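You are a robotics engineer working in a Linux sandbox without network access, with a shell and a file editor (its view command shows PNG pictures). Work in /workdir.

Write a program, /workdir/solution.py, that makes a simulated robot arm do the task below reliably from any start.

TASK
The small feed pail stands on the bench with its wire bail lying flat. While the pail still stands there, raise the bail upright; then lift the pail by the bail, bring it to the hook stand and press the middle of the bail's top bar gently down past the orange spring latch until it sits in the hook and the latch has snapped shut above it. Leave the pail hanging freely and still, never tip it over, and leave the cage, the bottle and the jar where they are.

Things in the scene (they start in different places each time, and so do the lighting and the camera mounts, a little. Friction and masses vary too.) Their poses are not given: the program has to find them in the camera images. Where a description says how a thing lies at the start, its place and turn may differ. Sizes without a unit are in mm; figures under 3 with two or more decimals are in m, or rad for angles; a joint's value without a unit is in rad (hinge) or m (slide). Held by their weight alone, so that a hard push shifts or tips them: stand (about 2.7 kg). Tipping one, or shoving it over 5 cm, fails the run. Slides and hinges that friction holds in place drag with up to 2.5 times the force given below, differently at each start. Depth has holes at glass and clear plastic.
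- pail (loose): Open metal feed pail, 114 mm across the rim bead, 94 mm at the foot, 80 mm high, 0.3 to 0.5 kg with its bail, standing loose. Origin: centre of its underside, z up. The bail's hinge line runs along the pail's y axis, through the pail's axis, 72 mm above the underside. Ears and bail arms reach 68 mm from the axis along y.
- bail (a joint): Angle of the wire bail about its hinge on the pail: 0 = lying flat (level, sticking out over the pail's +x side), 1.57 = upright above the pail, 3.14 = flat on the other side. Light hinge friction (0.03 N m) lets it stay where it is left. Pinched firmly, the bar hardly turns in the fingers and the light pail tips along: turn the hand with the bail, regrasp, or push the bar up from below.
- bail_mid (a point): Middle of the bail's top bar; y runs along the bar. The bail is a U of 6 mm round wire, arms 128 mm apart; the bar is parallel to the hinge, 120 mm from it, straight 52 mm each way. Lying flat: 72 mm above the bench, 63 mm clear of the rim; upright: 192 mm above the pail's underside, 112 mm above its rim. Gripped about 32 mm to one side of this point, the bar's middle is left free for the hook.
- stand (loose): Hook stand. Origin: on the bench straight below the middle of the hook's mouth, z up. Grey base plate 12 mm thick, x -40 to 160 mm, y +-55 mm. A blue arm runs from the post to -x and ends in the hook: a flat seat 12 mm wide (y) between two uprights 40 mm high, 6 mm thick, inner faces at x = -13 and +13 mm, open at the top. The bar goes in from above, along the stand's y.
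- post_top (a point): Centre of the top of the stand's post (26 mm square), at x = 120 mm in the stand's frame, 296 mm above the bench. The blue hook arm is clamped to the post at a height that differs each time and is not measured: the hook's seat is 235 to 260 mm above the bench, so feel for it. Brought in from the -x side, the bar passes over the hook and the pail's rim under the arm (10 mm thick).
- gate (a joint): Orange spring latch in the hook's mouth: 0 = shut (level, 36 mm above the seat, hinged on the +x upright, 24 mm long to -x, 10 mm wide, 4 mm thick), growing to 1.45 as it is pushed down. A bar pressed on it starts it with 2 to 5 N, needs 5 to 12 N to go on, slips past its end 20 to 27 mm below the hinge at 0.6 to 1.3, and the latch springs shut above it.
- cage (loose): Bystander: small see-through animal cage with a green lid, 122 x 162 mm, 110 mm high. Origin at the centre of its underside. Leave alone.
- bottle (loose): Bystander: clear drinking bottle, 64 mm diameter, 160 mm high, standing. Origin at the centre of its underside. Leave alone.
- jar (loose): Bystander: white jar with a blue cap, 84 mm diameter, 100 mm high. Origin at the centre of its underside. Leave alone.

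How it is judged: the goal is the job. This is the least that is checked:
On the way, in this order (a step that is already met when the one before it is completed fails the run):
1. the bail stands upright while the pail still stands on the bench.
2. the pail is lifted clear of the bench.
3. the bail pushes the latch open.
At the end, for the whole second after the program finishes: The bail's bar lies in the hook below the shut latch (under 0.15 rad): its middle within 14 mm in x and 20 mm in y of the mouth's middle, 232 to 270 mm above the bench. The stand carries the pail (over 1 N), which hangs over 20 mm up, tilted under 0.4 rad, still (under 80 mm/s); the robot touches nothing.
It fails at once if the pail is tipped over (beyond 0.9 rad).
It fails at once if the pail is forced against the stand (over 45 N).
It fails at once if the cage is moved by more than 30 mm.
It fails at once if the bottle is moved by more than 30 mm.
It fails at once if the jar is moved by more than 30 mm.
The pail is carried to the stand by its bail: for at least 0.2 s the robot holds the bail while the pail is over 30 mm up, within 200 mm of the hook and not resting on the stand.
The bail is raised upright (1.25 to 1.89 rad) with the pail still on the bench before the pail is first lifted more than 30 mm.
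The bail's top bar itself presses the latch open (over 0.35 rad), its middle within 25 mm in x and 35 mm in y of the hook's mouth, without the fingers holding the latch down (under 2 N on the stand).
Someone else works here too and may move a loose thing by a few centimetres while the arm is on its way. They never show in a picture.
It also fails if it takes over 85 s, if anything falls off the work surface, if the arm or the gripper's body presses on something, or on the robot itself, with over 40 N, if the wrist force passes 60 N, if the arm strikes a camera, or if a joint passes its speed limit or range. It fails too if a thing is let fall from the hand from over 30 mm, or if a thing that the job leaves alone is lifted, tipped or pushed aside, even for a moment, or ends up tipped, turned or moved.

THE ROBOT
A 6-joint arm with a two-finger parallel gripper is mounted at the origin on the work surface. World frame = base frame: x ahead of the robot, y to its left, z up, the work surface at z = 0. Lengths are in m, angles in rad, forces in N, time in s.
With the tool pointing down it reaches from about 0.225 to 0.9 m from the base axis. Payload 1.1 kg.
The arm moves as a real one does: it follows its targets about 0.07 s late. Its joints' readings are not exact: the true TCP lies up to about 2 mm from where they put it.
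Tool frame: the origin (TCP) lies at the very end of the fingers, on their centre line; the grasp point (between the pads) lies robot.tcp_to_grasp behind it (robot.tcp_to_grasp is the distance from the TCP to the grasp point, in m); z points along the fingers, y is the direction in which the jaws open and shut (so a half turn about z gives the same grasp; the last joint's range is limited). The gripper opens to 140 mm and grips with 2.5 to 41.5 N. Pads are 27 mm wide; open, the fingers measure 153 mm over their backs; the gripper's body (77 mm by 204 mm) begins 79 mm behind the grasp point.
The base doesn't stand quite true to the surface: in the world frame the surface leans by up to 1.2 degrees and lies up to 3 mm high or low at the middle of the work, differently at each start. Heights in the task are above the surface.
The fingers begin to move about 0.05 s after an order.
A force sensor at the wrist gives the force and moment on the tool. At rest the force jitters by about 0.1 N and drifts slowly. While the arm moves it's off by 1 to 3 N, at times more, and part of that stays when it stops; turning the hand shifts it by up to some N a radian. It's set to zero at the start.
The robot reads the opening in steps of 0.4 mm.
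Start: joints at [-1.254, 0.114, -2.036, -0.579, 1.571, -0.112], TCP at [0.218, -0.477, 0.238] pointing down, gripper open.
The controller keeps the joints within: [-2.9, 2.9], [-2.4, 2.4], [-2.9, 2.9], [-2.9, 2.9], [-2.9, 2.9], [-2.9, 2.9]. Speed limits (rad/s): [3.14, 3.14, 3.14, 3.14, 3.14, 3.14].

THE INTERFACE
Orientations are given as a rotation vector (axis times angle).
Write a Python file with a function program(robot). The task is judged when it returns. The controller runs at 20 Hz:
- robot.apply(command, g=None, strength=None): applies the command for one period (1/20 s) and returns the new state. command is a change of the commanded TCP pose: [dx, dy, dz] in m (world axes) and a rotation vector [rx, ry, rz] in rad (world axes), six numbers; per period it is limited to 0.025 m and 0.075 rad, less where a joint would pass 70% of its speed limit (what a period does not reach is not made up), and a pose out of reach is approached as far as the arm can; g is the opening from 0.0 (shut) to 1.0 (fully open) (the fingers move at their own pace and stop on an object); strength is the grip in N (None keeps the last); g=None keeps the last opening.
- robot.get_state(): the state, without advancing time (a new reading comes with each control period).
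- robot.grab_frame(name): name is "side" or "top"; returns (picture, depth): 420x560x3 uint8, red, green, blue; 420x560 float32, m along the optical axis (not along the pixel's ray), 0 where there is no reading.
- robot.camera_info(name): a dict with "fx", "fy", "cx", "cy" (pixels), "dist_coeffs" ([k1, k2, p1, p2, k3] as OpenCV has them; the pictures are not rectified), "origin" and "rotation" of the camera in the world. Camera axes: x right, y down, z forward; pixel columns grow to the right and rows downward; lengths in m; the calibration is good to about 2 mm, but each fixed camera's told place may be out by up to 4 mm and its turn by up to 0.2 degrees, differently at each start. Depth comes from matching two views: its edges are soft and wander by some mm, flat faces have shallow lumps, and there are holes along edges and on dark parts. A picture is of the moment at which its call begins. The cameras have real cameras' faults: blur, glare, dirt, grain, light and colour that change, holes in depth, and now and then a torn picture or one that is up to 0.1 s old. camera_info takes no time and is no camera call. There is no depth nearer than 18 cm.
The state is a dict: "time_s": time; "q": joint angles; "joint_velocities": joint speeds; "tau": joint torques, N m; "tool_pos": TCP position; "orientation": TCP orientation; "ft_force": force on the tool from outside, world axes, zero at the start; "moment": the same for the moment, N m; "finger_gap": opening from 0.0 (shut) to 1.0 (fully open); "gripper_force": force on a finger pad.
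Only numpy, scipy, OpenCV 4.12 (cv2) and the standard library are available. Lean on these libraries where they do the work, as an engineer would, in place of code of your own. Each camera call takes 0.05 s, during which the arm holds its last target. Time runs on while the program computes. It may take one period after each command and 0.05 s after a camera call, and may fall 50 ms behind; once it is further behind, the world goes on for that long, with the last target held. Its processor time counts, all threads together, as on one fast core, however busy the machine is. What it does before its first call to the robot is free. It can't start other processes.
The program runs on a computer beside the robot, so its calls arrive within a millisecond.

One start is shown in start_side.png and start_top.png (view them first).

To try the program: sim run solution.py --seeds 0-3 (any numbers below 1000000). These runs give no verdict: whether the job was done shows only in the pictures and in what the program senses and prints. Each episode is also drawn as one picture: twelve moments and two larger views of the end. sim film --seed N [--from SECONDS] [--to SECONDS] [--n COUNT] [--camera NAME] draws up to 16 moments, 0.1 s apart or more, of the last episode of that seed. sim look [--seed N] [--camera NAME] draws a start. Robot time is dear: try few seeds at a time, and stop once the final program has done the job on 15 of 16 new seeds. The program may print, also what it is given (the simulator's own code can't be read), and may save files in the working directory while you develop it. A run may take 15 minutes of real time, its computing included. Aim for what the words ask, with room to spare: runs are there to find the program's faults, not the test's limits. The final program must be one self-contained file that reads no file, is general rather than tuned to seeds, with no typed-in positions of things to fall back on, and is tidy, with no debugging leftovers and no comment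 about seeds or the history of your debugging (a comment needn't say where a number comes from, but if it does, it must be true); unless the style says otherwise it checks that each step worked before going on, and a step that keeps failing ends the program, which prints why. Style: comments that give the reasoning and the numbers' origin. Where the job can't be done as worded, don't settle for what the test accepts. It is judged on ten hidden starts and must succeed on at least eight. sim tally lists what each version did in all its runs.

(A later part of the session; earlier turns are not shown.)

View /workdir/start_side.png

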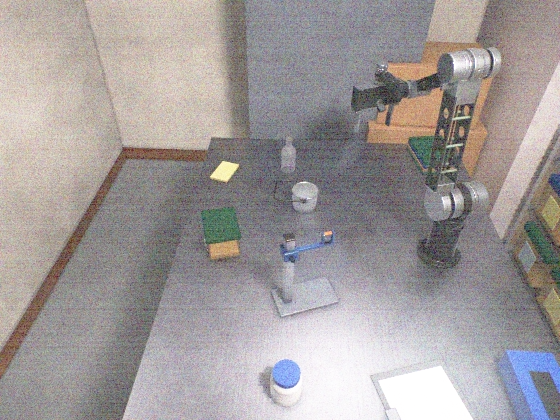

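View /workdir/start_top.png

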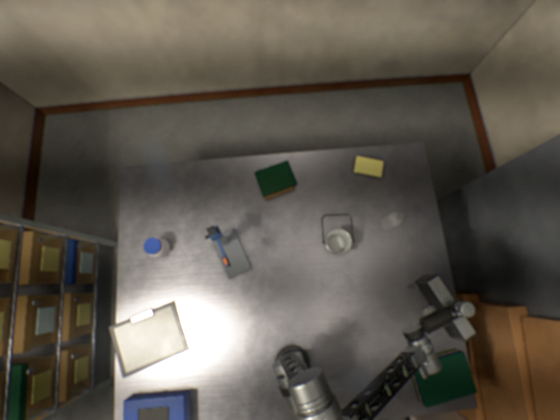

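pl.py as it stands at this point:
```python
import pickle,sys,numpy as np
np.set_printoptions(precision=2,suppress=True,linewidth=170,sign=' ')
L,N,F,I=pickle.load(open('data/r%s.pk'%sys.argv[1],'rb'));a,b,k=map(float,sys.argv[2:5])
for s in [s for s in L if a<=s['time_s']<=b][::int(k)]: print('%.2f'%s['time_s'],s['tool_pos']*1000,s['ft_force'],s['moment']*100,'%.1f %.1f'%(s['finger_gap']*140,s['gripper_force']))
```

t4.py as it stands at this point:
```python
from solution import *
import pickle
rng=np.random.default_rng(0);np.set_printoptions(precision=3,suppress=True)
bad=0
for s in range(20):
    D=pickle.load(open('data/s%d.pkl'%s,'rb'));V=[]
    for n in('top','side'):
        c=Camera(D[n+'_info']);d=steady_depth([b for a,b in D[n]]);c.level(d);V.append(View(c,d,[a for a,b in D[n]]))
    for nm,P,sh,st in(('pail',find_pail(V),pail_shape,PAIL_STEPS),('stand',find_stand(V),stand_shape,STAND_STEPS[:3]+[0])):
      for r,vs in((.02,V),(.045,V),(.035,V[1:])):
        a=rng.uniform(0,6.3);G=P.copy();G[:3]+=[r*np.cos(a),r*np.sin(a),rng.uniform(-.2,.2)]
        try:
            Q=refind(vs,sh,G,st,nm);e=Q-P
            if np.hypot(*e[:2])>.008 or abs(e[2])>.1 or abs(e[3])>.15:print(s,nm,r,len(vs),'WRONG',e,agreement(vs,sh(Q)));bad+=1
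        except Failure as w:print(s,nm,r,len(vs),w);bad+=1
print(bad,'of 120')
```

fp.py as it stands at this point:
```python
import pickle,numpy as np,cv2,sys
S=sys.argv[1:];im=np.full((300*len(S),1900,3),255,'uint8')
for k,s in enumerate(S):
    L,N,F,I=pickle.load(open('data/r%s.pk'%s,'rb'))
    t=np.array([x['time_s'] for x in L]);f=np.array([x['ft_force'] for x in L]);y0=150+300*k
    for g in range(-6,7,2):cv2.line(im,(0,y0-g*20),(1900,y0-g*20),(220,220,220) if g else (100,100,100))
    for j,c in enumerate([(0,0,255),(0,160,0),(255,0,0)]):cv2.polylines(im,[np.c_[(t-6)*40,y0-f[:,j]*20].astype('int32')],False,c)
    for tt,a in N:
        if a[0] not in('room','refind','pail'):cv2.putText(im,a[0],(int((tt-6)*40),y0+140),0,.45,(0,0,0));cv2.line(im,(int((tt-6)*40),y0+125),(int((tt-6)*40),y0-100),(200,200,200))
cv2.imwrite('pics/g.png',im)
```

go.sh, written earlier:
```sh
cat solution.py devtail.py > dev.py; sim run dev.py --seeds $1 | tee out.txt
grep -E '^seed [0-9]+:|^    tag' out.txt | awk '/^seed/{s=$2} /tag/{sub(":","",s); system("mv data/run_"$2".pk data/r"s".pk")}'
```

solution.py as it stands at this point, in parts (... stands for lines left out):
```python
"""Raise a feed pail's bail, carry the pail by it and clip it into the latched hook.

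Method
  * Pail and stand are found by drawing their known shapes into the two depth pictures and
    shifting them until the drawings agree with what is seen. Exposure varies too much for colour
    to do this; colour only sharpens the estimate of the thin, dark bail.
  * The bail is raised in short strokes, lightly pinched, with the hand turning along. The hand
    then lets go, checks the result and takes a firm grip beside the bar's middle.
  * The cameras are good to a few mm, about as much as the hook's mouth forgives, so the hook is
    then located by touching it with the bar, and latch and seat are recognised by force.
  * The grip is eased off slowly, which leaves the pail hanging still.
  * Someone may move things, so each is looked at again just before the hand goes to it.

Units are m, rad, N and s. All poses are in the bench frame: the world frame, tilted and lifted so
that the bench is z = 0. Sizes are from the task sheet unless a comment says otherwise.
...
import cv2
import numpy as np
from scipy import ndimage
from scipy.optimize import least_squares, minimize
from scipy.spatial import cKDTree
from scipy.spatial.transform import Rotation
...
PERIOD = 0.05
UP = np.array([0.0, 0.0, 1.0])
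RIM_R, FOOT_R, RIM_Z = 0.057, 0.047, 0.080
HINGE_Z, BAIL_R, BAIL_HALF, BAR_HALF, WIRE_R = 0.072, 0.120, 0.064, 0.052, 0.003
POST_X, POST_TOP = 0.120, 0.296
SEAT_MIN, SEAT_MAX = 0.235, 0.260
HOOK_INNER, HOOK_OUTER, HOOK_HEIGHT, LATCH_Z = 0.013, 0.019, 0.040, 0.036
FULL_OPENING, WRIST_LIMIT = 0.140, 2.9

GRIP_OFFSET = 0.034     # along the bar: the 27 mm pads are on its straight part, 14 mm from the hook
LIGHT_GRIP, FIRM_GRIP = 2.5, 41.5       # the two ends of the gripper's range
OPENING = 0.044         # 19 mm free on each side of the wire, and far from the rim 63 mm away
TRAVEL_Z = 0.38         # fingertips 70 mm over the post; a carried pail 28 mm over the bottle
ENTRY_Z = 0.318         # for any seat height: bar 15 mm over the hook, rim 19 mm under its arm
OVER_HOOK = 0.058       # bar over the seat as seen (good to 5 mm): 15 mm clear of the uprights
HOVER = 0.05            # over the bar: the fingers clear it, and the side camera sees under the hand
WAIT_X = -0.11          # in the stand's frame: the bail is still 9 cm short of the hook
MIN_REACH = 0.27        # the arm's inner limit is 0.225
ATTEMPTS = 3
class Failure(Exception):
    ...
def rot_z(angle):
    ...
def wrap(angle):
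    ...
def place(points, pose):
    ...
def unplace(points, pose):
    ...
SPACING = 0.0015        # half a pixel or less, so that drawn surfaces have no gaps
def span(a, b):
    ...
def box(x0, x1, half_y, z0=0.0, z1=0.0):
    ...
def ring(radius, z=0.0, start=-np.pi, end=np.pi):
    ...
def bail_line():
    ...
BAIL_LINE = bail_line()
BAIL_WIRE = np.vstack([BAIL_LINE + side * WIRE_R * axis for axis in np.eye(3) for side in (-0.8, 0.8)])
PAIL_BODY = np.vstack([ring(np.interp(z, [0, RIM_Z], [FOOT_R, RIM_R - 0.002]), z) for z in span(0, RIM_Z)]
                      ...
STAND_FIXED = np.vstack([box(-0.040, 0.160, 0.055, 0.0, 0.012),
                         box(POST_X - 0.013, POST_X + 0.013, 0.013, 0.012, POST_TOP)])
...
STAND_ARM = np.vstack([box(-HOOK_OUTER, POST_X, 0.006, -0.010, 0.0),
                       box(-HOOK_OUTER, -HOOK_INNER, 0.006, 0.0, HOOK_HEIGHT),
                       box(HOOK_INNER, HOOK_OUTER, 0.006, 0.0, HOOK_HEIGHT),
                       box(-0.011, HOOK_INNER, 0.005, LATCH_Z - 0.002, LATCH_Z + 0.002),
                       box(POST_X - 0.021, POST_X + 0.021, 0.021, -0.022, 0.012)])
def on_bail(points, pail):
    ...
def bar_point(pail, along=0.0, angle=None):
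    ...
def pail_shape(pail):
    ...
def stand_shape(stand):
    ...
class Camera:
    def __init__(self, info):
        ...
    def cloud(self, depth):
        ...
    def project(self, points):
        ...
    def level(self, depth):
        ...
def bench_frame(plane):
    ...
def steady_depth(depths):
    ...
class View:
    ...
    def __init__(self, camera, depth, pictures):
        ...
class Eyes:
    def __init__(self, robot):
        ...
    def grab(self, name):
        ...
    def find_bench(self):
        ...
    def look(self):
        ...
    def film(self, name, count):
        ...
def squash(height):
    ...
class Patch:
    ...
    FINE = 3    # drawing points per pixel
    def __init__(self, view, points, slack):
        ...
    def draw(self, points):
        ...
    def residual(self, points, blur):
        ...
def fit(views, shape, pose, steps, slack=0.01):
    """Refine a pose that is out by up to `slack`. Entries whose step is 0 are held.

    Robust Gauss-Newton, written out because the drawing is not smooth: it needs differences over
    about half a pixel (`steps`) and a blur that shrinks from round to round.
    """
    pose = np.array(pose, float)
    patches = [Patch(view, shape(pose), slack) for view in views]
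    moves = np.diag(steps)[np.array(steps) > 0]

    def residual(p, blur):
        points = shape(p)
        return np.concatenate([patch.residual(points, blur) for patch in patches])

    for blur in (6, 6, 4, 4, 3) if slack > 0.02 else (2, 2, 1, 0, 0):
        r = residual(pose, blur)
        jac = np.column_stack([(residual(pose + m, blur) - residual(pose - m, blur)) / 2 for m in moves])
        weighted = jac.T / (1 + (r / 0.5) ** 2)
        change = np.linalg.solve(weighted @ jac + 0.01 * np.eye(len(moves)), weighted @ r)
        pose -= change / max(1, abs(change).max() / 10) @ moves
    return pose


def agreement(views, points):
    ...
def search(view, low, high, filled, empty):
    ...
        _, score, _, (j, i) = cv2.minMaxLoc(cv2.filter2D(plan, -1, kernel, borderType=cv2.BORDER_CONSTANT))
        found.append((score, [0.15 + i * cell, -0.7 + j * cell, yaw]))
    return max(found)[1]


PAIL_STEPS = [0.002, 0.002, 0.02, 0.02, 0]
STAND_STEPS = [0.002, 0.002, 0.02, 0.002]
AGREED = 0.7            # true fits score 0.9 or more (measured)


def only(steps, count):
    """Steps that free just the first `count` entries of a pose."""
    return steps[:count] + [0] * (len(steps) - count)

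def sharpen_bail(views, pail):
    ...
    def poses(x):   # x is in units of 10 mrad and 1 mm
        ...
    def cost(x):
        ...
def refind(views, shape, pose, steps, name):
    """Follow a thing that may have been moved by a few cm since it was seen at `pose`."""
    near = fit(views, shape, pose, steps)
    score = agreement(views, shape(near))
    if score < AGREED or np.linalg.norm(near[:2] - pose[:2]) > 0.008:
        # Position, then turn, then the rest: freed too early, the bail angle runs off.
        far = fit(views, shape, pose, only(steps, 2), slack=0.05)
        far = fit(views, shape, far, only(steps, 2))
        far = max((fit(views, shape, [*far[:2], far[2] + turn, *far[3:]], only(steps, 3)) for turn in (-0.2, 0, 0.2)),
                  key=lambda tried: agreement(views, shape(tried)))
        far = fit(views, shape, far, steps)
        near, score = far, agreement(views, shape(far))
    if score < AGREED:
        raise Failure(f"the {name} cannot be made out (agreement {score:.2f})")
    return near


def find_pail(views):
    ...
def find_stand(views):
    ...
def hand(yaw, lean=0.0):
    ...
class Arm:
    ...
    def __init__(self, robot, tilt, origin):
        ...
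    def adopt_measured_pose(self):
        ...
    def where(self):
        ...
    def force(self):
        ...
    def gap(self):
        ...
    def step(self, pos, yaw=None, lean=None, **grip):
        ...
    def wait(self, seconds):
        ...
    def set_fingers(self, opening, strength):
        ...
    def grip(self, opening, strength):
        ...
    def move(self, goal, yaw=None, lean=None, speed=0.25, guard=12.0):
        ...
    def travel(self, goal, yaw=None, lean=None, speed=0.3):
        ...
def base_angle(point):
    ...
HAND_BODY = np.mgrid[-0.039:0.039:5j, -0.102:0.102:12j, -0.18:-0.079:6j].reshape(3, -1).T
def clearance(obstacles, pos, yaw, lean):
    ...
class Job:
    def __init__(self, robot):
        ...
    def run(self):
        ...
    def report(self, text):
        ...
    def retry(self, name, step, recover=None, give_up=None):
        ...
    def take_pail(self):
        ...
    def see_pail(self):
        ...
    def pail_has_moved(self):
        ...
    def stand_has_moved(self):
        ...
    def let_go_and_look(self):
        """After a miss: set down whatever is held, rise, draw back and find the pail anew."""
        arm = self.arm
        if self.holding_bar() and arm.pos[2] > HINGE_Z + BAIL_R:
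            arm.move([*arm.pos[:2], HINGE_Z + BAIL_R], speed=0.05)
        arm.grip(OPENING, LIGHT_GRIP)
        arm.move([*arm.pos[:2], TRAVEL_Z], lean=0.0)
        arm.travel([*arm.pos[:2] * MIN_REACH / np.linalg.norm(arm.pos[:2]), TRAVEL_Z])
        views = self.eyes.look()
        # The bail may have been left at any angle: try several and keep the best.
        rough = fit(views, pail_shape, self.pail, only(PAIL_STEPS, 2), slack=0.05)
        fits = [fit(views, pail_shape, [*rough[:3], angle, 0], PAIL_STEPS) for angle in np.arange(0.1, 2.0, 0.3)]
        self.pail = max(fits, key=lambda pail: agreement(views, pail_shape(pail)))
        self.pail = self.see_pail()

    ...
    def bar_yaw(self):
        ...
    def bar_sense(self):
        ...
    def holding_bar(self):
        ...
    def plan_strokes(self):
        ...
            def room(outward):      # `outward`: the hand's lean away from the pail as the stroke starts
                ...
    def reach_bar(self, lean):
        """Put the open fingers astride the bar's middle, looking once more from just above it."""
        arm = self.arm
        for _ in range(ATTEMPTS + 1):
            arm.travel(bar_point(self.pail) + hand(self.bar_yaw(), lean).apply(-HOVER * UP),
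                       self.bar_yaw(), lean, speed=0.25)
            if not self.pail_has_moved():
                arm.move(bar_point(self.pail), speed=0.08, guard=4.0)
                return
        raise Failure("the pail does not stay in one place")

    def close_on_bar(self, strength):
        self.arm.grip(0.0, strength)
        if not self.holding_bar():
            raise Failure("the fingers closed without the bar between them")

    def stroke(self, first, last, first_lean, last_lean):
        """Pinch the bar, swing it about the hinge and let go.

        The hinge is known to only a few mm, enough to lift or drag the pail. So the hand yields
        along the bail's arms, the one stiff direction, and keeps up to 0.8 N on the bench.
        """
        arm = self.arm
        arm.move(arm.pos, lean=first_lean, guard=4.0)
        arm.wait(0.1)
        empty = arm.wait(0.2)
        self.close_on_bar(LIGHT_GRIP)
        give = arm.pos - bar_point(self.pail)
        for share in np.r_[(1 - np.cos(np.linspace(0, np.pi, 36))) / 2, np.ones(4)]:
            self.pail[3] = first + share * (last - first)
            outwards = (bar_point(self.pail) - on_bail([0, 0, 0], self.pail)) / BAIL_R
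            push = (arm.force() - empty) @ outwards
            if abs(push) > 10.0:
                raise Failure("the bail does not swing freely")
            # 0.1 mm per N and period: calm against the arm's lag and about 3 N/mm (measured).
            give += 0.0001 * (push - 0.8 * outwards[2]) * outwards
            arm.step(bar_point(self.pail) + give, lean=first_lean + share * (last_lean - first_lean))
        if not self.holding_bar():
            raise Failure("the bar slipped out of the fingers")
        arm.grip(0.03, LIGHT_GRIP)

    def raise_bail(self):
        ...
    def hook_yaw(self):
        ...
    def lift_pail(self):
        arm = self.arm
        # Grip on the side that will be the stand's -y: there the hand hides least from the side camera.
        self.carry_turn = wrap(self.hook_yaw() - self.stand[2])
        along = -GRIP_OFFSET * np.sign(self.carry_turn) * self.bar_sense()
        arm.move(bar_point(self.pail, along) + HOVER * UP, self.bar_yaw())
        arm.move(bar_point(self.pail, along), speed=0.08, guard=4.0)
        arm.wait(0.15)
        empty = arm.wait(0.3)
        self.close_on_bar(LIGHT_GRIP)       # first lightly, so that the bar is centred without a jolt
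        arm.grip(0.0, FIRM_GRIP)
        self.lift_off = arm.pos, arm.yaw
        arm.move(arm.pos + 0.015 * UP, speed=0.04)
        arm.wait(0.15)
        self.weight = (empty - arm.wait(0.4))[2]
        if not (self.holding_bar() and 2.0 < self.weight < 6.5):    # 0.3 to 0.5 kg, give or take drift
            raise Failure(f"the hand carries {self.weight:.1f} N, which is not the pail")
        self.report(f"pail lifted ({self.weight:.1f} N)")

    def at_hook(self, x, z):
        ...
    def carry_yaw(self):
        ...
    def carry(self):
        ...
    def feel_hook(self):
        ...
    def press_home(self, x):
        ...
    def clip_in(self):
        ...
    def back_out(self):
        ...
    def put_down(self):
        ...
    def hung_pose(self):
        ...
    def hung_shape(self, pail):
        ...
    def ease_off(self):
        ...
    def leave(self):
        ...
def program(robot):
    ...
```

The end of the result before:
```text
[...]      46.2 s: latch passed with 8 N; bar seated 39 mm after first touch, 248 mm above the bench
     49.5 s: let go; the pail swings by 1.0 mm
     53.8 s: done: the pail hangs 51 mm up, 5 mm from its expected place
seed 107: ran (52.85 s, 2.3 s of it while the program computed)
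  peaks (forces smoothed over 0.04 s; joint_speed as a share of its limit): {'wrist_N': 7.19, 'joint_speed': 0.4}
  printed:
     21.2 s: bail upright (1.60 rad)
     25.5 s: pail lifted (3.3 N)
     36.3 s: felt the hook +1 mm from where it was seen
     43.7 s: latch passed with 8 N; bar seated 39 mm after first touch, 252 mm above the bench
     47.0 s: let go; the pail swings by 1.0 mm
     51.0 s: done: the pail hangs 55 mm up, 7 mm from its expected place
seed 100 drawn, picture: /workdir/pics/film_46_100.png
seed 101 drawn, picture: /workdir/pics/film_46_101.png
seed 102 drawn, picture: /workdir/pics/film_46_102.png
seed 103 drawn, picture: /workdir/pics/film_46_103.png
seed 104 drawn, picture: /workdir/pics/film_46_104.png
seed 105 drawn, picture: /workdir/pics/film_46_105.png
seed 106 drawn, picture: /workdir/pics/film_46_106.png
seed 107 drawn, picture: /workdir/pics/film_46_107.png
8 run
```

```bash
cd /workdir; sim film --seed 105 --from 19 --to 27 --n 9
cat > faultD.py <<'E'

_sp=Job.see_pail
def _see(self):
    views=self.eyes.look();r=refind(views,pail_shape,self.pail,PAIL_STEPS,'pail');s=sharpen_bail(views,r)
    note('see',self.pail,r,s,'bar',bar_point(r),bar_point(s),'hand',self.arm.where());_F.append([(v.camera,v.valid,v.points.astype('f4'),v.height,v.lines) for v in views]) if 0 else 0
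    if s[3]>1: _p.dump(([ (v.camera.origin,v.camera.axes,v.camera.matrix,v.camera.distortion,v.valid,v.points.astype('f4'),v.height,v.lines) for v in views],self.pail,self.arm.where()),open('data/up105.pk','wb'))
    return s
Job.see_pail=_see
Job.run=lambda self:self.take_pail()
E
cat faultD.py >> devtail.py; bash go.sh 105; cp devtail0.py devtail.py; python3 pl.py 105 17.5 28 4
```

```text
picture: /workdir/pics/part_1_105.png
seed 105: ran (26.95 s, 2.0 s of it while the program computed)
  peaks (forces smoothed over 0.04 s; joint_speed as a share of its limit): {'wrist_N': 1.38, 'joint_speed': 0.36}; upsets: ['pail was moved 29 mm at 6.2 s']
  printed:
    7.8 see [ 0.4872 -0.2322  0.8105  0.0789  0.    ] [ 0.5077 -0.2107  0.8317  0.1416  0.    ] [ 0.509  -0.2124  0.8395  0.1351  0.    ] bar [ 0.5877 -0.1228  0.0889] [ 0.5884 -0.1239  0.0882] hand [ 0.5696 -0.1457  0.1317]
    8.9 see [ 0.509  -0.2124  0.8395  0.1351  0.    ] [ 0.5083 -0.2095  0.8344  0.1786  0.    ] [ 0.5095 -0.2115  0.8528  0.1482  0.    ] bar [ 0.5876 -0.122   0.0933] [ 0.5876 -0.1221  0.0897] hand [ 0.5888 -0.1234  0.1389]
    23.1 see [ 0.509  -0.2124  0.8395  1.5708  0.    ] [ 0.4826 -0.2424  0.4814  1.4969  0.    ] [ 0.479  -0.249   0.5231  1.4995  0.    ] bar [ 0.4905 -0.2383  0.1917] [ 0.4864 -0.2447  0.1917] hand [ 0.5081 -0.2142  0.2402]
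     22.2 s: bail upright (1.50 rad)
    Stopped: the fingers closed without the bar between them.
    tag 348967
seed 105 drawn, picture: /workdir/pics/film_47_105.png
1 run
17.53 [ 546.84 -172.09  166.15] [-0.56 -0.39 -0.09] [-14.45  13.15   0.41] 30.0 0.0
17.73 [ 545.67 -173.85  166.94] [-0.09  0.07  0.47] [-2.79  0.98 -1.33] 30.0 0.0
17.93 [ 545.21 -174.2   167.46] [ 0.72  0.73 -0.35] [ 13.25 -10.54  -0.16] 30.0 0.0
18.13 [ 544.87 -174.33  167.01] [-0.13  0.08 -0.24] [ 14.95 -13.94   0.06] 30.0 0.0
18.33 [ 544.51 -174.63  167.03] [-0.18  0.01  0.08] [ 13.55 -12.07  -0.83] 30.0 0.0
18.53 [ 544.84 -174.69  167.32] [ 0.58  1.2   0.24] [ 33.39 -26.28  -0.2 ] 6.9 0.5
18.73 [ 544.87 -174.75  167.37] [ 0.33  0.14 -0.25] [ 14.38 -17.84   0.45] 5.8 2.5
18.93 [ 544.96 -174.75  167.32] [-0.28  0.37  0.21] [15.3  -4.07 -2.12] 5.8 2.5
19.13 [ 543.4  -176.55  168.32] [ 0.46  0.25 -0.51] [ 22.33 -18.54  -0.03] 5.8 2.5
19.33 [ 539.45 -181.06  171.11] [ 0.98  0.66 -0.11] [ 18.98 -17.18   1.74] 5.8 2.5
19.53 [ 534.3  -186.87  174.2 ] [ 0.37  0.3  -0.07] [ 14.33 -13.51  -0.82] 5.8 2.5
19.73 [ 528.46 -193.57  176.99] [ 0.33  1.23  0.4 ] [ 11.16 -10.91  -0.36] 5.8 2.5
19.93 [ 522.52 -200.32  179.1 ] [ 0.52  0.72  0.23] [ 8.99 -6.68 -1.01] 5.8 2.5
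20.13 [ 517.24 -206.28  180.2 ] [ 0.29  0.59  0.65] [ 5.07 -4.54 -0.6 ] 5.8 2.5
20.33 [ 513.45 -210.39  180.57] [ 0.3  -0.07  1.1 ] [ 3.18 -3.21 -0.46] 5.8 2.5
20.53 [ 511.62 -212.16  180.59] [ 0.42  0.57  1.17] [ 0.2  -2.99 -0.29] 5.8 2.5
20.73 [ 511.5 -212.2  180.6] [ 0.3  -0.03  0.26] [-11.15   1.23  -1.22] 5.8 2.5
20.93 [ 511.27 -212.1   180.39] [-0.03 -0.2  -0.27] [-11.51  10.78  -0.17] 26.2 0.0
21.13 [ 511.27 -212.04  180.38] [-0.27 -0.22 -0.07] [-11.2   11.72   0.32] 30.0 0.0
21.33 [ 511.17 -212.19  180.33] [ 0.14 -0.05 -0.04] [-11.94   9.91  -0.71] 34.6 0.0
21.53 [ 508.56 -214.44  179.76] [-0.34 -0.18  0.82] [-6.64  4.8  -0.65] 43.9 0.0
21.73 [ 509.73 -213.16  180.97] [ 0.33  0.2  -0.29] [ 3.26 -2.7  -0.09] 43.9 0.0
21.93 [ 509.16 -213.57  195.77] [ 0.09 -0.73 -0.55] [ 0.25 -0.92 -0.78] 43.9 0.0
22.13 [ 510.29 -214.19  222.17] [-0.15 -0.53  0.88] [ 0.65 -0.97 -1.39] 43.9 0.0
23.15 [ 510.16 -214.46  230.17] [ 0.02  0.73  0.12] [ 4.31 -1.01 -0.14] 43.9 0.0
23.35 [ 508.87 -230.81  230.3 ] [-0.15 -0.1  -0.28] [ 4.05 -0.68 -0.05] 43.9 0.0
23.55 [ 506.85 -259.14  230.88] [ 0.6  -0.5  -0.04] [-2.7  -0.23  0.15] 43.9 0.0
23.75 [ 505.73 -274.37  231.17] [-0.05 -0.57  0.13] [-3.74 -0.08 -1.59] 43.9 0.0
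23.95 [ 506.37 -275.02  228.77] [ 0.2  -0.2   0.79] [ 1.23 -1.64 -0.6 ] 43.9 0.0
24.15 [ 505.78 -274.64  215.58] [-0.35  0.13  0.47] [ 0.91 -0.66  0.8 ] 43.9 0.0
24.35 [ 505.49 -274.45  199.7 ] [ 0.42 -0.23  0.19] [-0.24 -1.03  0.45] 43.9 0.0
24.55 [ 505.36 -274.36  186.8 ] [ 0.32  0.05 -0.22] [-0.31 -1.66  0.09] 43.9 0.0
24.75 [ 505.36 -274.37  181.62] [ 0.03  0.06 -0.13] [-0.04  0.29  0.3 ] 43.9 0.0
24.95 [ 505.46 -274.41  181.68] [-0.12 -0.03  0.15] [ 0.15 -0.38  0.11] 43.9 0.0
25.15 [ 505.47 -274.39  181.68] [-0.11  0.   -0.05] [-0.33  0.16  1.4 ] 43.9 0.0
25.35 [ 505.46 -274.41  181.67] [-0.23  0.01  0.11] [ 0.82 -0.29 -0.05] 20.4 0.0
25.55 [ 505.46 -274.4   181.68] [-0.03  0.02  0.22] [-0.41 -0.2   0.94] 0.4 0.0
```

View /workdir/pics/part_1_105.png

```bash
cd /workdir; cat > t5.py <<'E'
from solution import *
import pickle
np.set_printoptions(precision=3,suppress=True)
D,P,H=pickle.load(open('data/up105.pk','rb'));V=[]
for d in D:
    c=Camera.__new__(Camera);v=View.__new__(View);c.origin,c.axes,c.matrix,c.distortion,v.valid,v.points,v.height,v.lines=d;v.camera=c;V.append(v)
near=fit(V,pail_shape,P,PAIL_STEPS);far=refind(V,pail_shape,P,PAIL_STEPS,'p')
for q in(P,near,far):print(q,agreement(V,pail_shape(q)),[agreement([v],pail_shape(q)) for v in V])
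rows=[]
for v in V:
    pa=Patch(v,pail_shape(P),.05);pb=Patch(v,pail_shape(P),.01);r=[]
    for p_,im in((pa,pa.seen),(pa,pa.draw(pail_shape(P))),(pa,pa.draw(pail_shape(far))),(pb,pb.seen)):
        im=cv2.applyColorMap(((im/3.3).clip(0,1)*255).astype('uint8'),cv2.COLORMAP_TURBO);im[~p_.usable]//=3;r.append(cv2.resize(im,(400,450),interpolation=0))
    rows.append(np.hstack(r))
cv2.imwrite('pics/r.png',np.vstack(rows))
E
python3 t5.py
```

View /workdir/pics/r.png

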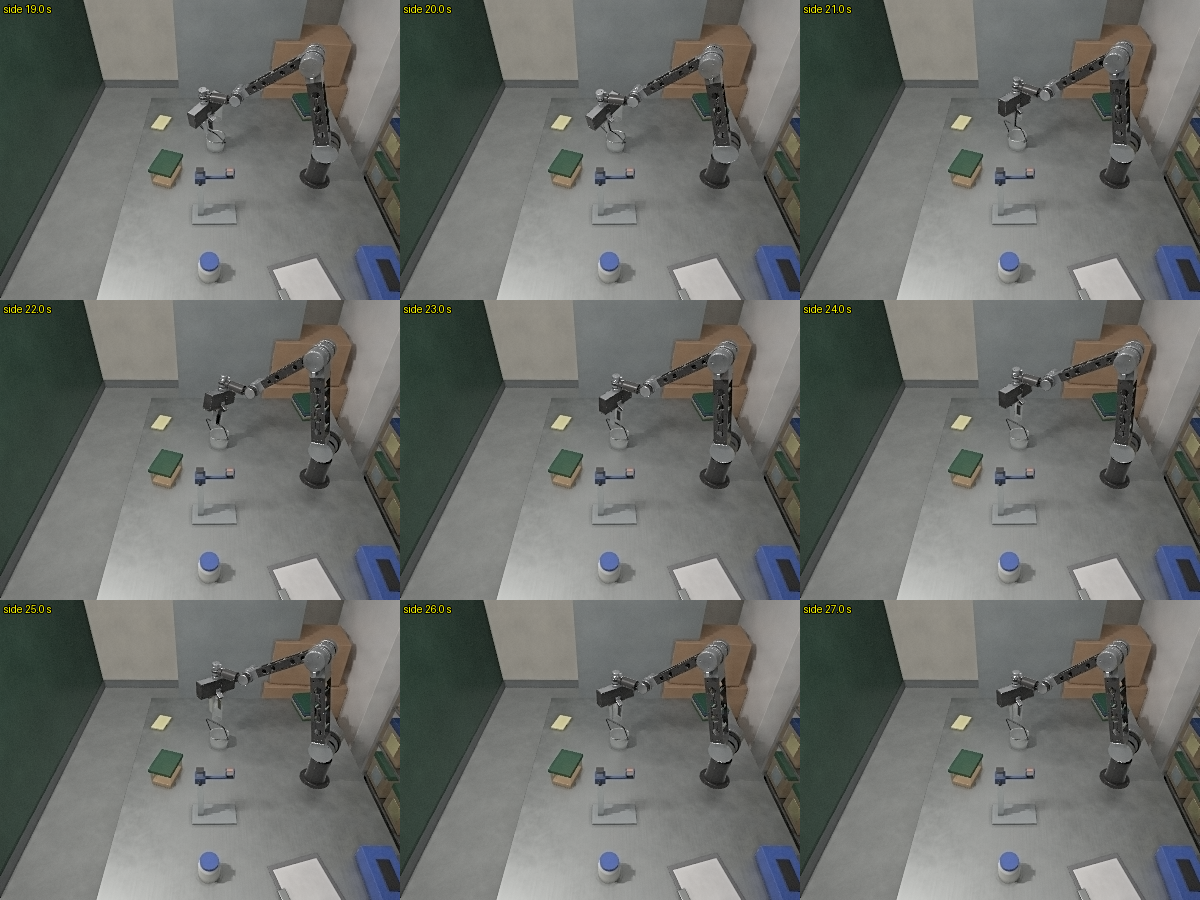

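```text
[ 0.509 -0.212  0.84   1.571  0.   ] 0.31280148 [np.float32(-0.021942854), np.float32(0.3884526)]
[ 0.486 -0.24   0.799  1.282  0.   ] 0.8955354 [np.float32(0.8053988), np.float32(0.9012268)]
[ 0.483 -0.242  0.481  1.497  0.   ] 0.7744626 [0.0, np.float32(0.79232377)]
```

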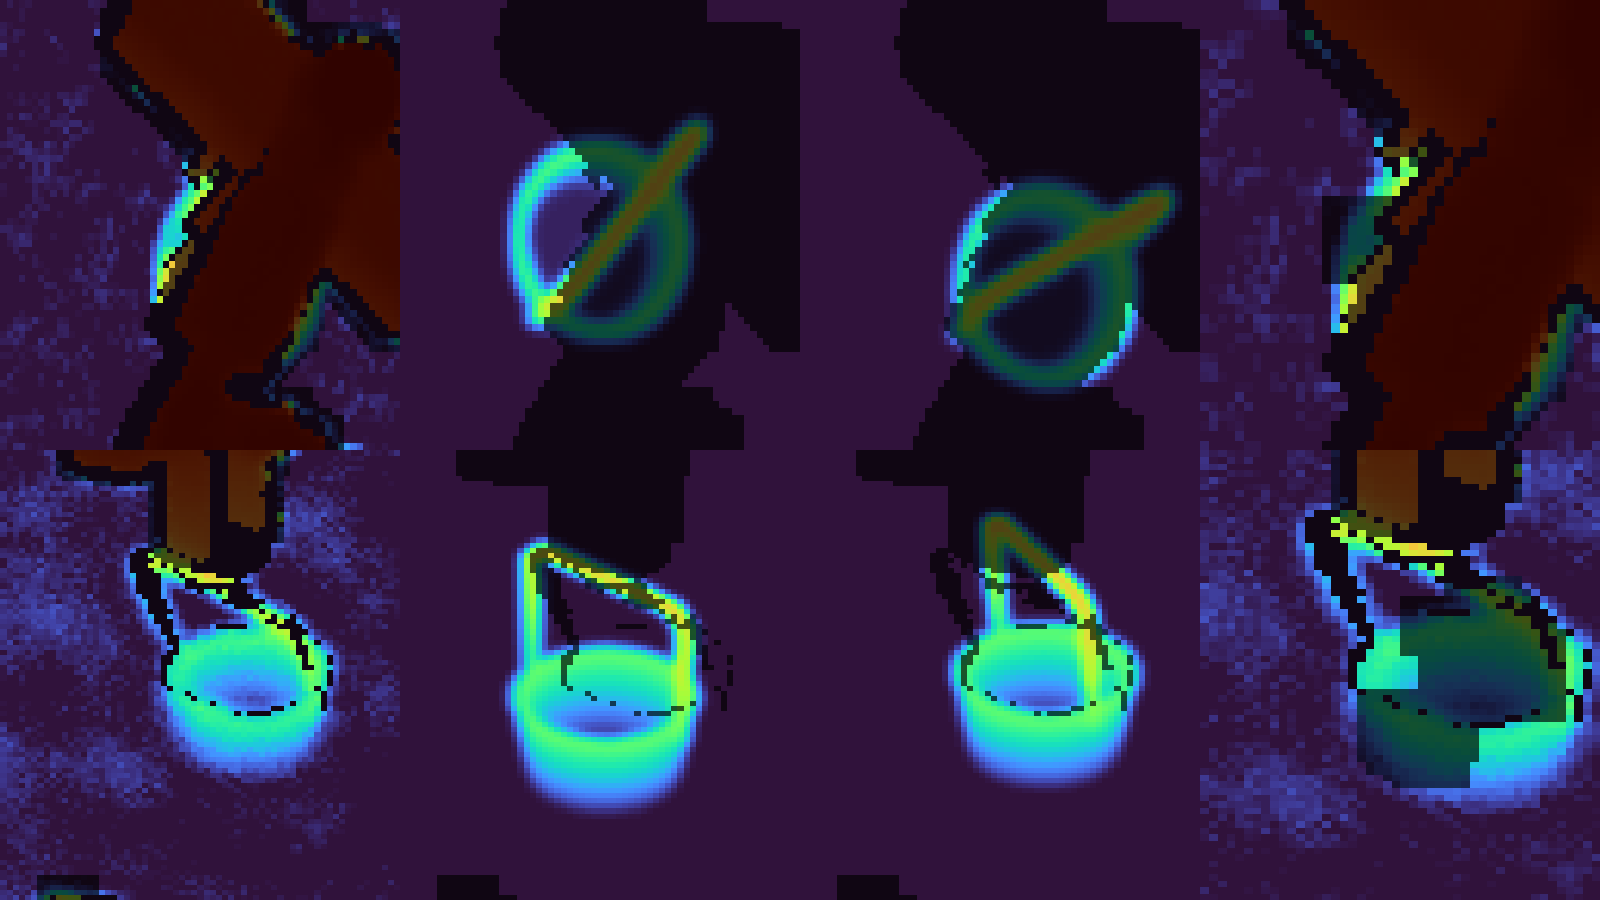

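```bash
cd /workdir; python3 - <<'E'
s=open('solution.py').read()
def rep(a,b):
    global s
    assert s.count(a)==1,a
    s=s.replace(a,b)
rep("OPENING = 0.044 ","TURNING_GRIP = 12.0     # for the pads to pass on the hinge's 0.075 N m; at 2.5 N the bar can slip\nOPENING = 0.044 ")
rep("""        self.close_on_bar(LIGHT_GRIP)
        give =""","""        self.close_on_bar(TURNING_GRIP)
        give =""")
rep("in short strokes, lightly pinched, with the hand turning along. The hand\n    then lets go,","in short strokes, with the hand turning along with it. The hand then\n    lets go,")
a=s.index("    near = fit(views, shape, pose, steps)");b=s.index("    if score < AGREED:\n")
s=s[:a]+'''    def merit(tried):
        return agreement(views, shape(tried))

    best = fit(views, shape, pose, steps)
    if merit(best) < AGREED or np.linalg.norm(best[:2] - pose[:2]) > 0.008:
        # Position, then turn, then the rest: freed too early, the bail angle can run off.
        far = fit(views, shape, pose, only(steps, 2), slack=0.05)
        far = fit(views, shape, far, only(steps, 2))
        far = max((fit(views, shape, [*far[:2], far[2] + turn, *far[3:]], only(steps, 3))
                   for turn in (-0.2, 0, 0.2)), key=merit)
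        best = max((fit(views, shape, start, steps) for start in (best, far)), key=merit)
    score = merit(best)
'''+s[b:]
rep("{score:.2f})\")\n    return near","{score:.2f})\")\n    return best")
rep("AGREED = 0.7            # true fits score 0.9 or more (measured)","AGREED = 0.8            # true fits score about 0.9 or more (measured)")
open('solution.py','w').write(s)
E
python3 t5.py; OMP_NUM_THREADS=1 python3 t4.py; sed -i '/if s\[3\]>1/d' faultD.py; cat faultD.py >> devtail.py; bash go.sh 105,3,101 | cut -c1-170; cp devtail0.py devtail.py; python3 fp.py 105 3 101
```

View /workdir/pics/g.png

```text
[ 0.509 -0.212  0.84   1.571  0.   ] 0.31280148 [np.float32(-0.021942854), np.float32(0.3884526)]
[ 0.486 -0.24   0.799  1.282  0.   ] 0.8955354 [np.float32(0.8053988), np.float32(0.9012268)]
[ 0.483 -0.241  0.829  1.25   0.   ] 0.91409165 [np.float32(0.5746122), np.float32(0.93256736)]
2 pail 0.035 1 WRONG [-0.001  0.009 -0.035  0.071  0.   ] 0.9300345
8 pail 0.035 1 WRONG [-0.002  0.    -0.135 -0.09   0.   ] 0.9738242
11 pail 0.045 2 WRONG [ 0.     0.002  0.082 -0.63   0.   ] 0.91470754
13 pail 0.035 1 WRONG [-0.007  0.003  0.073 -0.044  0.   ] 0.9404002
19 stand 0.035 1 WRONG [ 0.002 -0.01   0.045  0.   ] 0.9485445
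5 of 120
seed 105: ran (28.56 s, 2.26 s of it while the program computed)
  peaks (forces smoothed over 0.04 s; joint_speed as a share of its limit): {'wrist_N': 3.79, 'joint_speed': 0.34}; upsets: ['pail was moved 29 mm at 6.2 s']
  printed:
    8.0 see [ 0.4872 -0.2322  0.8105  0.0789  0.    ] [ 0.5083 -0.2109  0.8485  0.1587  0.    ] [ 0.5082 -0.2152  0.8522  0.1183  0.    ] bar [ 0.5867 -0.122   0.091 ] [ 
    9.1 see [ 0.5082 -0.2152  0.8522  0.1183  0.    ] [ 0.5081 -0.21    0.8107  0.167   0.    ] [ 0.509  -0.2121  0.8391  0.1405  0.    ] bar [ 0.5896 -0.1242  0.092 ] [ 
    23.5 see [ 0.5082 -0.2152  0.8522  1.5708  0.    ] [ 0.4997 -0.2276  0.8496  1.466   0.    ] [ 0.4971 -0.2296  0.8545  1.4364  0.    ] bar [ 0.508  -0.2182  0.1913] [
     22.6 s: bail upright (1.44 rad)
     27.3 s: pail lifted (3.6 N)
    tag 348967
seed 3: ran (29.37 s, 1.97 s of it while the program computed)
  peaks (forces smoothed over 0.04 s; joint_speed as a share of its limit): {'wrist_N': 3.75, 'joint_speed': 0.35}; upsets: ['pail was moved 25 mm at 6.9 s']
  printed:
    9.0 see [0.5616 0.0698 1.2854 0.1756 0.    ] [0.5501 0.094  1.2918 0.1787 0.    ] [0.5495 0.0937 1.3054 0.2143 0.    ] bar [0.5826 0.2075 0.0933] [0.5802 0.2068 0.097
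    10.2 see [0.5495 0.0937 1.3054 0.2143 0.    ] [0.55   0.0939 1.2852 0.164  0.    ] [0.5497 0.0929 1.2973 0.1683 0.    ] bar [0.5834 0.2075 0.0916] [0.5817 0.2068 0.09
    24.3 see [0.5495 0.0937 1.3054 1.5708 0.    ] [0.5485 0.0748 1.3227 1.4652 0.    ] [0.5472 0.0756 1.3204 1.4262 0.    ] bar [0.5516 0.087  0.1913] [0.5515 0.0924 0.19
     23.5 s: bail upright (1.43 rad)
     28.1 s: pail lifted (3.5 N)
    tag 329692
seed 101: ran (29.47 s, 1.57 s of it while the program computed)
  peaks (forces smoothed over 0.04 s; joint_speed as a share of its limit): {'wrist_N': 5.03, 'joint_speed': 0.35}
  printed:
    10.1 see [0.5478 0.3563 2.5196 0.0741 0.    ] [0.548  0.3528 2.4945 0.0744 0.    ] [0.5479 0.3532 2.4862 0.0715 0.    ] bar [0.4525 0.425  0.0809] [0.453  0.4261 0.08
    24.4 see [0.5478 0.3563 2.5196 1.5708 0.    ] [0.5561 0.3467 2.5284 1.5099 0.    ] [0.5559 0.3447 2.5143 1.5027 0.    ] bar [0.5501 0.3509 0.1918] [0.5493 0.3495 0.19
     23.5 s: bail upright (1.50 rad)
     28.2 s: pail lifted (3.4 N)
    tag 323209
seed 3 drawn, picture: /workdir/pics/film_50_3.png
seed 101 drawn, picture: /workdir/pics/film_50_101.png
seed 105 drawn, picture: /workdir/pics/film_50_105.png
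3 run
```

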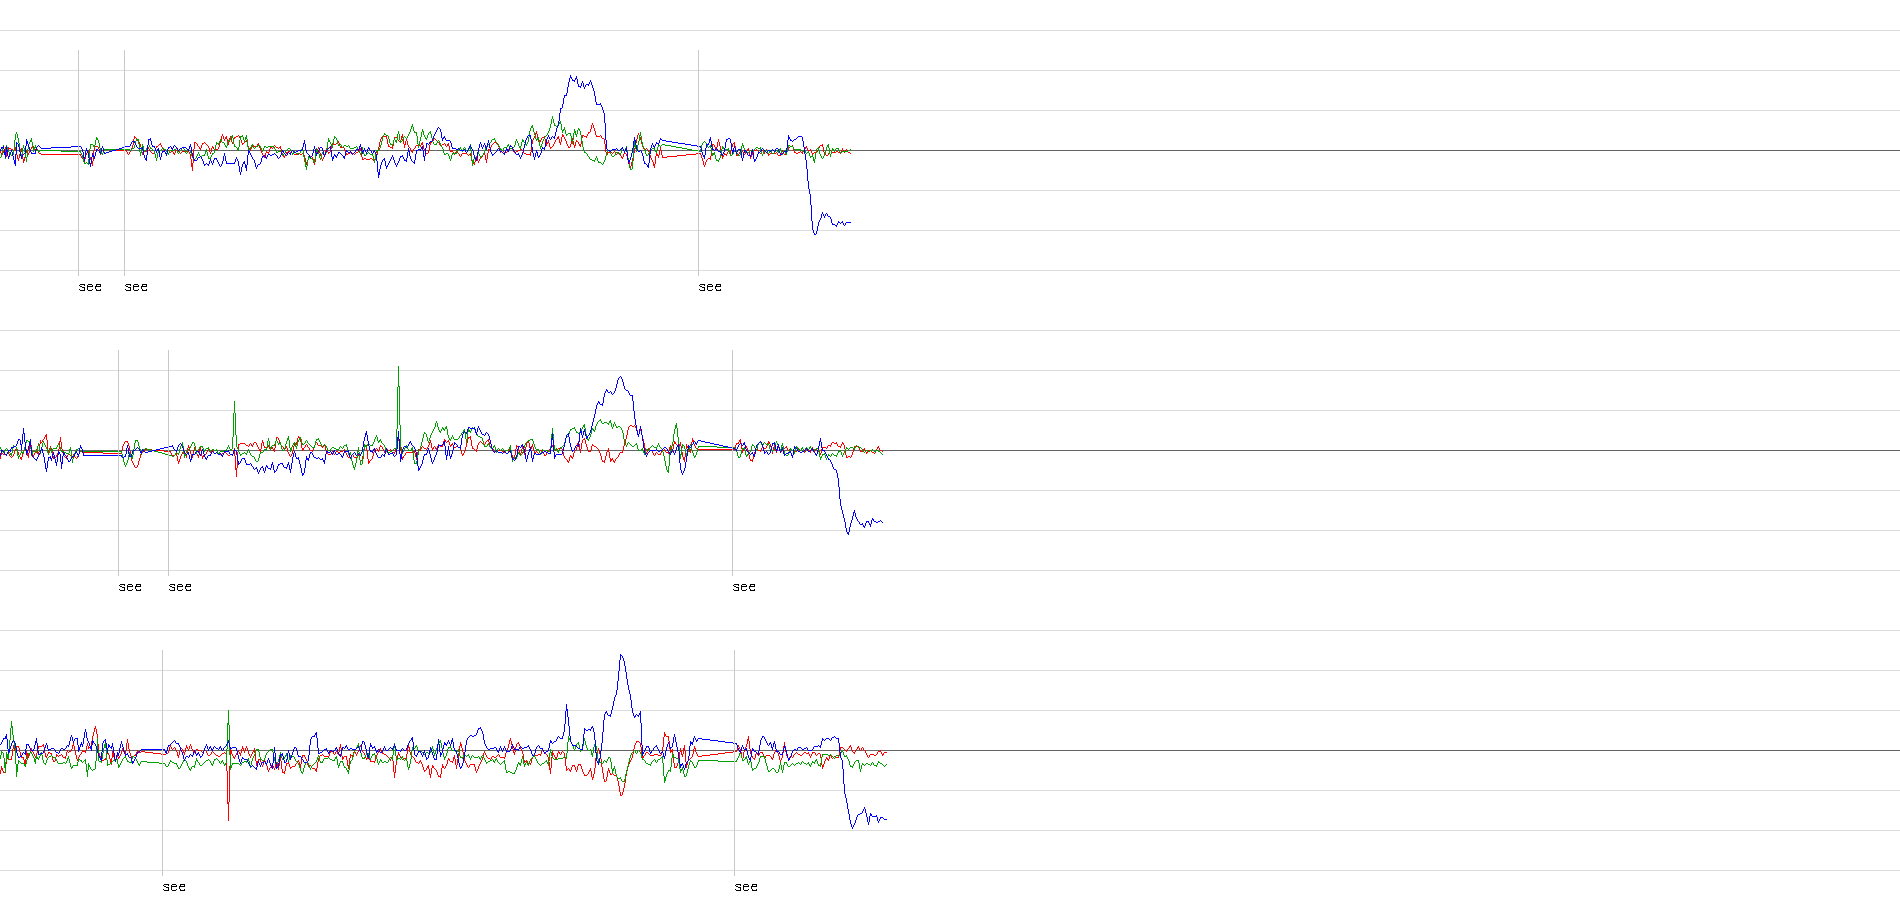

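```bash
cd /workdir; python3 - <<'E'
s=open('solution.py').read()
def rep(a,b):
    global s
    assert s.count(a)==1,a
    s=s.replace(a,b)
rep("TURNING_GRIP = 12.0     # for the pads to pass on the hinge's 0.075 N m; at 2.5 N the bar can slip\n","")
rep("self.close_on_bar(TURNING_GRIP)","self.close_on_bar(FIRM_GRIP)")
rep('''        self.close_on_bar(LIGHT_GRIP)       # first lightly, so that the bar is centred without a jolt
        arm.grip(0.0, FIRM_GRIP)
''','''        self.close_on_bar(FIRM_GRIP)
''')
rep('''        self.arm.grip(0.0, strength)
        if not self.holding_bar():
            raise Failure("the fingers closed without the bar between them")
''','''        self.arm.grip(0.0, LIGHT_GRIP)      # lightly at first, to centre the bar without a jolt
        if not self.holding_bar():
            raise Failure("the fingers closed without the bar between them")
        self.arm.set_fingers(0.0, strength)
        self.arm.wait(0.15)
''')
a=s.index('        """Pinch the bar, swing');b=s.index("        arm = self.arm",a)
s=s[:a]+'''        """Pinch the bar, swing it about the hinge and let go.

        A firm pinch overcomes the hinge's friction by torque alone, with no sideways push on the
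        light pail. The hinge is known to only a few mm, enough to lift the pail, so the hand
        yields up and down and keeps a slight push on the bench.
        """
'''+s[b:]
a=s.index("            outwards = (bar_point");b=s.index("            arm.step(bar_point(self.pail) + give")
s=s[:a]+'''            push = arm.force() - empty
            if np.linalg.norm(push) > 12.0:
                raise Failure("the bail does not swing freely")
            # 0.1 mm per N and period: calm against the arm's lag and about 3 N/mm (measured).
            give += 0.0001 * (push[2] - 0.5 * np.sin(self.pail[3])) * UP
'''+s[b:]
rep('''@ moves
    return pose''','''@ moves
        pose[3] = max(pose[3], 0.0)     # neither a bail angle nor a seat height is ever negative
    return pose''')
open('solution.py','w').write(s)
E
OMP_NUM_THREADS=1 python3 t4.py; cat faultD.py >> devtail.py; bash go.sh 105,3,101 | cut -c1-150; cp devtail0.py devtail.py; python3 fp.py 105 3 101
```

View /workdir/pics/g.png

```text
2 pail 0.035 1 WRONG [-0.001  0.009 -0.035  0.071  0.   ] 0.9300345
19 stand 0.035 1 WRONG [ 0.002 -0.01   0.045  0.   ] 0.9485445
2 of 120
seed 105: ran (28.82 s, 2.17 s of it while the program computed)
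  peaks (forces smoothed over 0.04 s; joint_speed as a share of its limit): {'wrist_N': 4.85, 'joint_speed': 0.36}; upsets: ['pail was moved 29 mm at 
  printed:
    7.9 see [ 0.4872 -0.2322  0.8105  0.0789  0.    ] [ 0.5083 -0.2117  0.8633  0.1602  0.    ] [ 0.5093 -0.213   0.8462  0.133   0.    ] bar [ 0.5853
    9.1 see [ 0.5093 -0.213   0.8462  0.133   0.    ] [ 0.5084 -0.2096  0.8309  0.1703  0.    ] [ 0.5096 -0.2115  0.8518  0.1472  0.    ] bar [ 0.5882
    23.8 see [ 0.5093 -0.213   0.8462  1.5708  0.    ] [ 0.4982 -0.2274  0.8364  1.4234  0.    ] [ 0.496  -0.2287  0.8454  1.4114  0.    ] bar [ 0.51 
     23.0 s: bail upright (1.41 rad)
     27.5 s: pail lifted (3.8 N)
    tag 348967
seed 3: ran (30.0 s, 2.05 s of it while the program computed)
  peaks (forces smoothed over 0.04 s; joint_speed as a share of its limit): {'wrist_N': 3.75, 'joint_speed': 0.34}; upsets: ['pail was moved 25 mm at 
  printed:
    9.1 see [0.562  0.0697 1.294  0.1708 0.    ] [0.5505 0.0934 1.3007 0.1607 0.    ] [0.5505 0.0924 1.3182 0.1754 0.    ] bar [0.5822 0.2075 0.0912] 
    10.3 see [0.5505 0.0924 1.3182 0.1754 0.    ] [0.5505 0.0944 1.3006 0.1695 0.    ] [0.55   0.0945 1.2951 0.1718 0.    ] bar [0.5821 0.2084 0.0922]
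    25.1 see [0.5505 0.0924 1.3182 1.5708 0.    ] [0.5515 0.0794 1.3515 1.527  0.    ] [0.5506 0.08   1.3427 1.4809 0.    ] bar [0.5527 0.0845 0.1919]
     24.2 s: bail upright (1.48 rad)
     28.7 s: pail lifted (3.5 N)
    tag 329692
seed 101: ran (29.82 s, 1.42 s of it while the program computed)
  peaks (forces smoothed over 0.04 s; joint_speed as a share of its limit): {'wrist_N': 4.23, 'joint_speed': 0.35}
  printed:
    9.8 see [0.5478 0.3563 2.5196 0.0741 0.    ] [0.548  0.3531 2.5142 0.0772 0.    ] [0.5481 0.3526 2.5024 0.0709 0.    ] bar [0.4511 0.4233 0.0813] 
    24.8 see [0.5478 0.3563 2.5196 1.5708 0.    ] [0.5573 0.3441 2.5086 1.4851 0.    ] [0.5574 0.3429 2.5111 1.4795 0.    ] bar [0.549  0.3501 0.1916]
     23.8 s: bail upright (1.48 rad)
     28.5 s: pail lifted (3.3 N)
    tag 323209
seed 3 drawn, picture: /workdir/pics/film_53_3.png
seed 101 drawn, picture: /workdir/pics/film_53_101.png
seed 105 drawn, picture: /workdir/pics/film_53_105.png
3 run
```

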